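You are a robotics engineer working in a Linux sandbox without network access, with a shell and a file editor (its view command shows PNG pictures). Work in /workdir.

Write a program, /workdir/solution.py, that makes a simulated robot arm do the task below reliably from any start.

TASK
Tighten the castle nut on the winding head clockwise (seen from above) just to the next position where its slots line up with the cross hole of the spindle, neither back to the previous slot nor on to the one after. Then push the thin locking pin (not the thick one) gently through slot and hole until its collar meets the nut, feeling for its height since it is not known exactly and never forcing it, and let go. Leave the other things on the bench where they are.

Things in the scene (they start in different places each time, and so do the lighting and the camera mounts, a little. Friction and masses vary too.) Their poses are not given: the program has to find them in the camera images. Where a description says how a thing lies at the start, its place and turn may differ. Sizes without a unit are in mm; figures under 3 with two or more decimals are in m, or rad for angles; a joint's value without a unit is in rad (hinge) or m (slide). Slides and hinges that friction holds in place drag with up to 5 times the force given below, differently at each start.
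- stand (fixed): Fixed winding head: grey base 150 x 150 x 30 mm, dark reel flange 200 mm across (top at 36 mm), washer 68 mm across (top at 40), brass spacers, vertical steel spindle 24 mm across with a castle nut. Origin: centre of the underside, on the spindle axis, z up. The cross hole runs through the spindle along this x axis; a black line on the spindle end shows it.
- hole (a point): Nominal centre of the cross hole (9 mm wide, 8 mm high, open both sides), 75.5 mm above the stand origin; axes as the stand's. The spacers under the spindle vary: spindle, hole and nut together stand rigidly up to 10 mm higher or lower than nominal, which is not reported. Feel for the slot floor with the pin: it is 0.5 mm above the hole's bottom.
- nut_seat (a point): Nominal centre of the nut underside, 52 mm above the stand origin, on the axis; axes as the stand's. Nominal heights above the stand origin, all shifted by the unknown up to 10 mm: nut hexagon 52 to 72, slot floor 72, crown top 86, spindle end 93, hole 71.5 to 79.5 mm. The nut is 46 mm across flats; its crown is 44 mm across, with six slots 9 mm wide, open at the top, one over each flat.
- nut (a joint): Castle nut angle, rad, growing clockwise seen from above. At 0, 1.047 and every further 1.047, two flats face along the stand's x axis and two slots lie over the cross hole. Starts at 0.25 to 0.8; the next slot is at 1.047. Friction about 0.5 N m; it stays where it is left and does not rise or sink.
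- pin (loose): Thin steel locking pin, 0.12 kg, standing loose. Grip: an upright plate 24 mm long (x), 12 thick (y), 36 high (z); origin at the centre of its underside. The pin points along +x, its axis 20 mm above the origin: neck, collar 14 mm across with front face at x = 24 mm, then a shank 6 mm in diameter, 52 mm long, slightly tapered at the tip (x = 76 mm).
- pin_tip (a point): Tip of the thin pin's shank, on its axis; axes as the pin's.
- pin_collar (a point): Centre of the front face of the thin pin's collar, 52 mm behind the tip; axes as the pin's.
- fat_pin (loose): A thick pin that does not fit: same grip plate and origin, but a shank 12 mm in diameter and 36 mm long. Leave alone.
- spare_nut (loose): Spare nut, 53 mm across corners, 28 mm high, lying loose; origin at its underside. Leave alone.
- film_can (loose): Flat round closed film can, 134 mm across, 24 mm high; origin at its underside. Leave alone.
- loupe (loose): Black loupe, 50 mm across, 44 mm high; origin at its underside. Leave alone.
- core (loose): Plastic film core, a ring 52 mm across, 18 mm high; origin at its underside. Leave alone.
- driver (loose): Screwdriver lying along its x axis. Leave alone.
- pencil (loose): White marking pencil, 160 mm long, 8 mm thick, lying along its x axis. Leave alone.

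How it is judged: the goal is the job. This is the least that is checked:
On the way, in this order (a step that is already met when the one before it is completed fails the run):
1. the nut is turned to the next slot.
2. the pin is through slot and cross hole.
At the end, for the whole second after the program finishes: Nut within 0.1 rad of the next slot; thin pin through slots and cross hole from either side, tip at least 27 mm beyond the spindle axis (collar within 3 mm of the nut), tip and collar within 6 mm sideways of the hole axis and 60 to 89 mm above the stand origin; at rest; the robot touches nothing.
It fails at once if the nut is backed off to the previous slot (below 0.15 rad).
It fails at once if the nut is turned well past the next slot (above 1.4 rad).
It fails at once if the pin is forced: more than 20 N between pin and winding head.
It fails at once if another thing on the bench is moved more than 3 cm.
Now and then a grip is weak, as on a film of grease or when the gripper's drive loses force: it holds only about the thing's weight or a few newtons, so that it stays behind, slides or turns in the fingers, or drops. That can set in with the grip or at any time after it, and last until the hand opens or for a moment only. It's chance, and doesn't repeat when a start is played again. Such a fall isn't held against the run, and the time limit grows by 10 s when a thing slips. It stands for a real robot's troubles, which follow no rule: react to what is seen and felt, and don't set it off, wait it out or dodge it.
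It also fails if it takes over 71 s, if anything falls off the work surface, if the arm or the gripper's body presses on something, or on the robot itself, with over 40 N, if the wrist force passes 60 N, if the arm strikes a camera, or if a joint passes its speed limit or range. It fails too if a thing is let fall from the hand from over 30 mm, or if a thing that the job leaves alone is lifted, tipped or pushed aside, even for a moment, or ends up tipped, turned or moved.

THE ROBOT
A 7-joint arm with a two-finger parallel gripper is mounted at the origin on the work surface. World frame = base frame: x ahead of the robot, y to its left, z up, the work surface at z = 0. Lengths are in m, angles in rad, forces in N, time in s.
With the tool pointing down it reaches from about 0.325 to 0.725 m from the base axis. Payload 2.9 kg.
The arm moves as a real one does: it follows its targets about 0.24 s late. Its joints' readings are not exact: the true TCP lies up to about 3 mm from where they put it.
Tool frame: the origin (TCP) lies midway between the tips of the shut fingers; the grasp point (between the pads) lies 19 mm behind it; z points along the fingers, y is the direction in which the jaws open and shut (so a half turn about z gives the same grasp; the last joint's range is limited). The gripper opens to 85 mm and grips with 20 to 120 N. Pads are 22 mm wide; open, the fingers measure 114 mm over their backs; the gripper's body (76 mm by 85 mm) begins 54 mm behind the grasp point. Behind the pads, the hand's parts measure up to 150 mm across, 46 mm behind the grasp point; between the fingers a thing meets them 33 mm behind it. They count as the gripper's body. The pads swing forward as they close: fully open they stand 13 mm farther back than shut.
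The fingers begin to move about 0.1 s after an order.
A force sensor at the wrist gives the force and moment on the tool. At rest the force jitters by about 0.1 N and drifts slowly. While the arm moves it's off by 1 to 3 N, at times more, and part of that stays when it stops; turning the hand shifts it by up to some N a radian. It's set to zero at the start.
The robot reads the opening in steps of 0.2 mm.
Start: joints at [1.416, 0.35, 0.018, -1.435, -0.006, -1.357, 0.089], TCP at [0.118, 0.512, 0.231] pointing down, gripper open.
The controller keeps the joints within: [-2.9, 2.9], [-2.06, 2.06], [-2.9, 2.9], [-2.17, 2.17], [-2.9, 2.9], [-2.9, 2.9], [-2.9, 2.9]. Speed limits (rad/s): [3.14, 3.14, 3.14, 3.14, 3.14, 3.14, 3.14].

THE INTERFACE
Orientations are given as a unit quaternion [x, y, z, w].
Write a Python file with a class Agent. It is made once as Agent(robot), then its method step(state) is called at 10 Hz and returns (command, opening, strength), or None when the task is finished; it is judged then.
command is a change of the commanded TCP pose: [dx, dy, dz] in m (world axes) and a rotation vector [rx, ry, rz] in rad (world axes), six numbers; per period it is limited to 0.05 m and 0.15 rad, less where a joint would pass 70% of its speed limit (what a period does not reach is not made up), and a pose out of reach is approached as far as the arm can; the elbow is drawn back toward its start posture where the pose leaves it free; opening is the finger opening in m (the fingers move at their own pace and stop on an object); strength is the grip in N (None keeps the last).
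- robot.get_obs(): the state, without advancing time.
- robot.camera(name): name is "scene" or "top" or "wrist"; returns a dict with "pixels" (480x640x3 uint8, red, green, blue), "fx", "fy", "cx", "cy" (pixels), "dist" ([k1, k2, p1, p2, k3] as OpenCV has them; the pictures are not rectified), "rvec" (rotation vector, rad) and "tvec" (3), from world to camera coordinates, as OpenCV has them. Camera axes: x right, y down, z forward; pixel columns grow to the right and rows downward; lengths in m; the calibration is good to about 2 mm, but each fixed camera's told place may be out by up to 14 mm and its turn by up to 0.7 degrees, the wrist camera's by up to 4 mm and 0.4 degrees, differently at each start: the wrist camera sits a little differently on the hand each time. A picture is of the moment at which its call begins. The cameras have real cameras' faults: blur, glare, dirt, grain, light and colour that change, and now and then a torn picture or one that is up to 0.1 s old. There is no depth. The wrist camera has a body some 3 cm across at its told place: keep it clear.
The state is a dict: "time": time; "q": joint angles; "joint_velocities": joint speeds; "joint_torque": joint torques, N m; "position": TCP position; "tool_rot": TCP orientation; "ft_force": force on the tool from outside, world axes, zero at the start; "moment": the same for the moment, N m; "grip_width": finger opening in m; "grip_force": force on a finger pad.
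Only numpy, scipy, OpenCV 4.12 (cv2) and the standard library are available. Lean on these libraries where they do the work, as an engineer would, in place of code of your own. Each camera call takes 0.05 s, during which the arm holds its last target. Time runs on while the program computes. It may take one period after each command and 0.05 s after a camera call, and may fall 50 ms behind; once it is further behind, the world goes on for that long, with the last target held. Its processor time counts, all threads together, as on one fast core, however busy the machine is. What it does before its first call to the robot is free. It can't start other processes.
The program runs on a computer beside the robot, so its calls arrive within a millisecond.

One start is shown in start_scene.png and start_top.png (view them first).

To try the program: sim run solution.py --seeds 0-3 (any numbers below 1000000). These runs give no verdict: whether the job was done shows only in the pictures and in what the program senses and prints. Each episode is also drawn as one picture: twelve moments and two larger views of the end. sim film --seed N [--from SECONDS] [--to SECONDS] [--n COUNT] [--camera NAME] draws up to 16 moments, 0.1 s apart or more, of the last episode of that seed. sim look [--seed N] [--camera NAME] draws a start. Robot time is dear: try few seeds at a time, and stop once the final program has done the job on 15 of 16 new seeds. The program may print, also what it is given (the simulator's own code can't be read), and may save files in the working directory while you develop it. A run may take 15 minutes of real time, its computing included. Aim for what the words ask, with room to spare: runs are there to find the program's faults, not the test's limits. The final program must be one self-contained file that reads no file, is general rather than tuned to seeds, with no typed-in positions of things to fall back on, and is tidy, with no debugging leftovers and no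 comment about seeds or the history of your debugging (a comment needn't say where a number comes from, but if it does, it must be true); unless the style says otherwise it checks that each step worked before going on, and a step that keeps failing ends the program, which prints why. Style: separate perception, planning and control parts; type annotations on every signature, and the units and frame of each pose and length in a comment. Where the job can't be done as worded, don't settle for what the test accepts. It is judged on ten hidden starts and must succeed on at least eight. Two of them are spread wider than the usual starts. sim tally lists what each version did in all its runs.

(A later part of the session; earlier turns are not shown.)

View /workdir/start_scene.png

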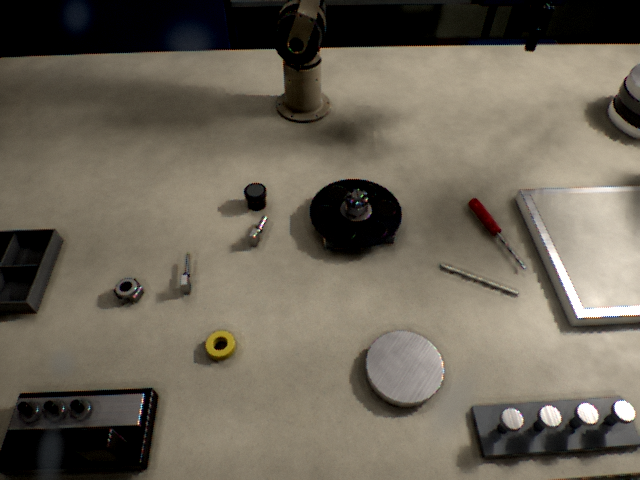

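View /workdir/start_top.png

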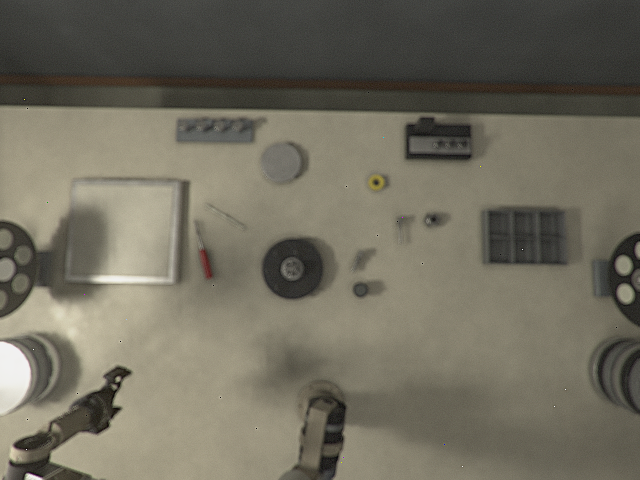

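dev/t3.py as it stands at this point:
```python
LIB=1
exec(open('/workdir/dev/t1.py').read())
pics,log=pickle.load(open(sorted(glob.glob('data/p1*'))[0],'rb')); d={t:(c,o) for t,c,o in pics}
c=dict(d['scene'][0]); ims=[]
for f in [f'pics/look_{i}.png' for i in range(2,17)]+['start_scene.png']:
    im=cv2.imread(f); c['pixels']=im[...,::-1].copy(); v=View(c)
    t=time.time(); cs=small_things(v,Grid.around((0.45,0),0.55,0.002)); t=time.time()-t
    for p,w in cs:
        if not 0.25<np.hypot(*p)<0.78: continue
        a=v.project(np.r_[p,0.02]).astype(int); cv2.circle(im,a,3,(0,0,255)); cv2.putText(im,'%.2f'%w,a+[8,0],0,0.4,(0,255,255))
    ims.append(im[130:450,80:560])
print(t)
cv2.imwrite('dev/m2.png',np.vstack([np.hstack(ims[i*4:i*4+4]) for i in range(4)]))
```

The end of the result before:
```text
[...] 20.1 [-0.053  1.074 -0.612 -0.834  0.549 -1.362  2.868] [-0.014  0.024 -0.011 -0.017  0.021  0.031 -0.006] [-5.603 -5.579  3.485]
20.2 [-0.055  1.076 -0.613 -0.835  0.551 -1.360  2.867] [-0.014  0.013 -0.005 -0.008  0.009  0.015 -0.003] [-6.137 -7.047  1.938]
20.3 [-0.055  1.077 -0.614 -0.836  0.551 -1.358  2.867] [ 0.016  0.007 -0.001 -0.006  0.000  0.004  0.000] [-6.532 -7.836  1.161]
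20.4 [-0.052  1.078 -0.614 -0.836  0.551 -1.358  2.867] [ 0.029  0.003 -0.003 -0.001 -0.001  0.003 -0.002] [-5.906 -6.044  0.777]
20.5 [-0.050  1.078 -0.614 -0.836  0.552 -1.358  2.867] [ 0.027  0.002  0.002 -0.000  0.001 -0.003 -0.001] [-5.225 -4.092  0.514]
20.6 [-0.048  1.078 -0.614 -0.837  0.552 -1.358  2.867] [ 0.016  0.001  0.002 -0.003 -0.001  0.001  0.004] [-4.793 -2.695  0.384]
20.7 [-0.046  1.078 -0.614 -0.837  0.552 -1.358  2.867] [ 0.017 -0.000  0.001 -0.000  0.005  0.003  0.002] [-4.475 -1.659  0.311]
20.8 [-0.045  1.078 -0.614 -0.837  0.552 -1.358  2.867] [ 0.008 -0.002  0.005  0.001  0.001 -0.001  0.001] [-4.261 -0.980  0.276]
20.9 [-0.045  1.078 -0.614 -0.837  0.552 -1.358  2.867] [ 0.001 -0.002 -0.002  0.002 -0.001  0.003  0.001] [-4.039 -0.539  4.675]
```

```bash
cd /workdir; cat > dev/t4.py <<'E'
LIB=1
exec(open('/workdir/dev/t1.py').read())
FL=np.diag([1.,-1,-1])
def held(v,view,model):
    r=Rotation.from_euler('ZY',[v[3],v[4]]).as_matrix()
    return model.placed(view.tool@FL@r,view.tcp+view.tool@FL@v[:3])
rows=[]
for f,off in zip(sorted(glob.glob('data/p2*')),([-0.0004,-0.001,0.0017],[0.0027,-0.002,-0.0013])):
    pics,log=pickle.load(open(f,'rb')); d={t:(c,o) for t,c,o in pics}; row=[]
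    z=0.02-d['P1'][1]['position'][2]; val=np.array([-0.004 if off[0]<0 else 0,0,z,0,0])
    for tag in ('P1','I0','I1','I2','I3'):
        v=View(*d[tag]).correct(np.array(off)); eye=FL@v.tool.T@(v.eye-v.tcp)-val[:3]
        m=Edges.join([shank_model(THIN,eye)]+[Edges.line((x,-.004,.016),(x,.004,.016),10) for x in(-.012,.012)])
        sp=np.array([.003,.002,0,.02,0]) if tag=='P1' else np.array([.003,.001,.003,.01,.05])
        r=fit_edges([v],lambda a,b:held(a,b,m),val,sp,(8,5,3,2,1.5) if tag=='P1' else (5,3,2,1.5))
        if tag=='P1': val=r
        e=held(r,v,m); print(tag,r*1e3,support(v,e))
        im=draw(v,d[tag][0],e,e.points[44:60].mean(0),half=150,s=4); row.append(im[:, 440:760])
        im2=draw(v,d[tag][0],e,e.points[44:60].mean(0),half=175,s=3); row[-1]=im2[:900,340:710]
    rows.append(np.hstack(row))
cv2.imwrite('dev/m.png',np.vstack(rows))
E
python3 dev/t4.py
```

View /workdir/dev/m.png

```text
P1 [-4.013  0.234 12.543 -0.149  0.   ] 0.7161010503768921
I0 [-3.819 -0.348 13.209  3.582 -8.618] 0.7162906527519226
I1 [-4.063 -0.077 12.962 -0.782 -3.823] 0.7436233162879944
I2 [ -4.029   0.538  12.985 -11.119  -5.042] 0.802912175655365
I3 [ -3.926  -0.256  13.041   5.525 -21.911] 0.7388961911201477
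P1 [-0.508  1.142 14.122 -8.013  0.   ] 0.7320374846458435
I0 [  0.591   0.626  15.922  -8.334 -13.866] 0.8005743026733398
I1 [  0.543   0.527  15.876  -6.293 -13.752] 0.8294679522514343
I2 [ -0.078   0.483  14.801  -1.474 -33.347] 0.773114025592804
I3 [  -0.17     0.441   14.749   -8.045 -113.263] 0.8393239974975586
```

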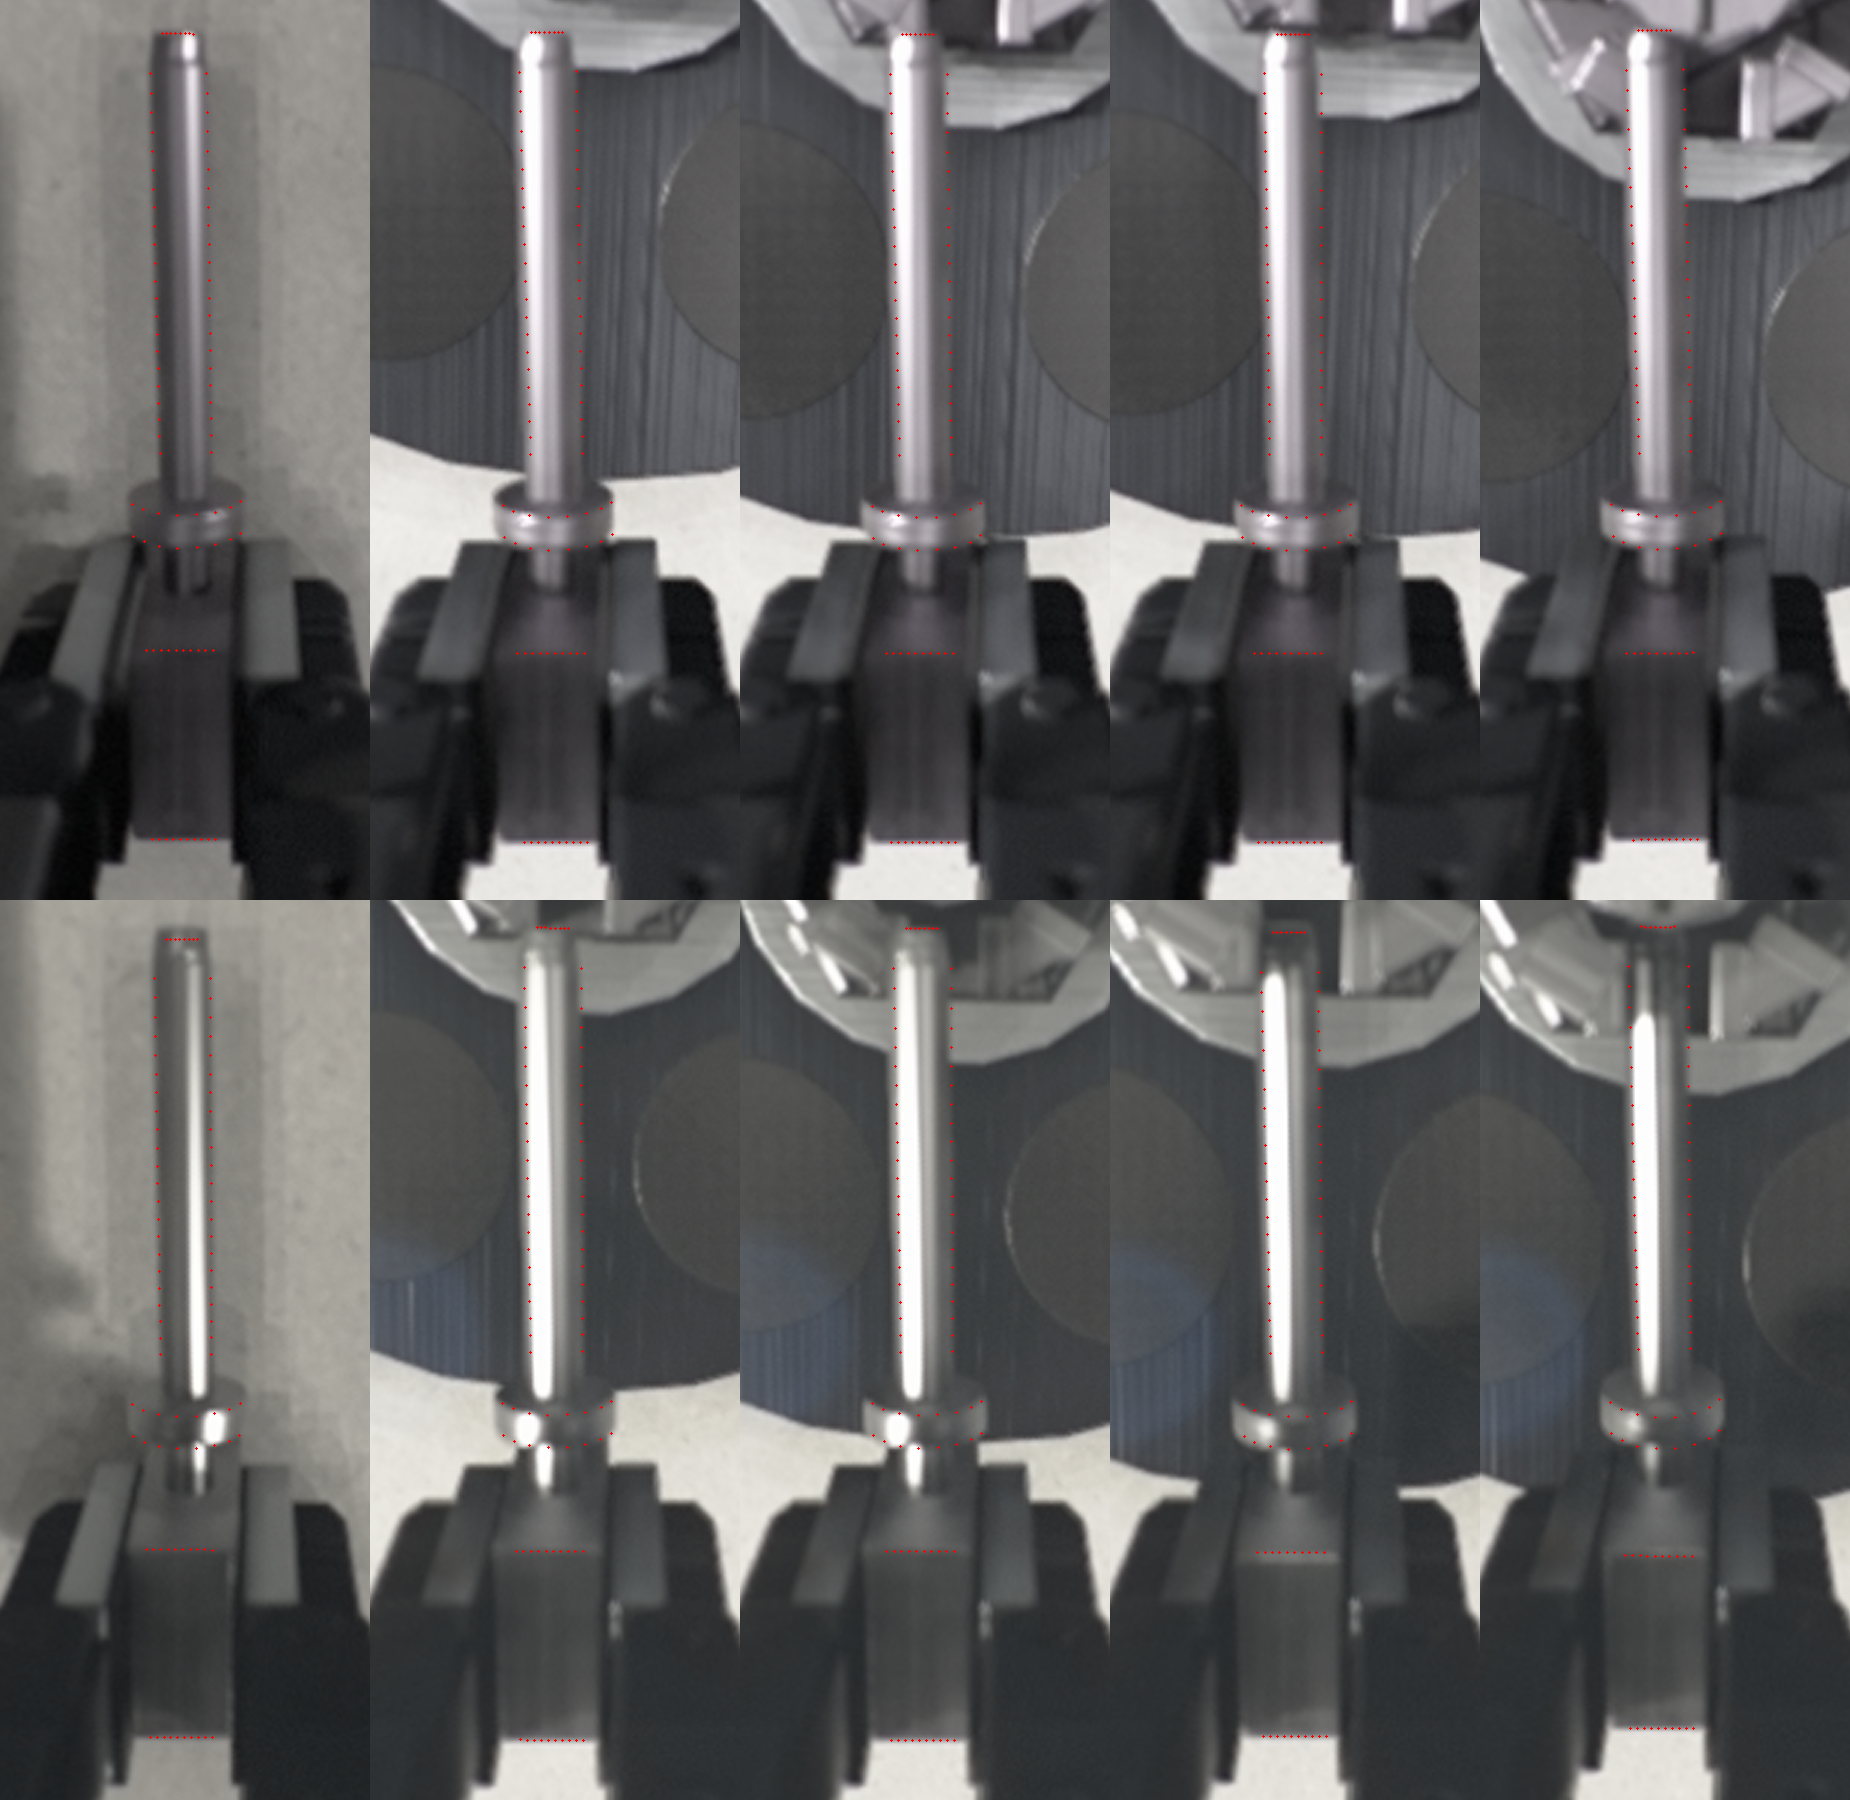

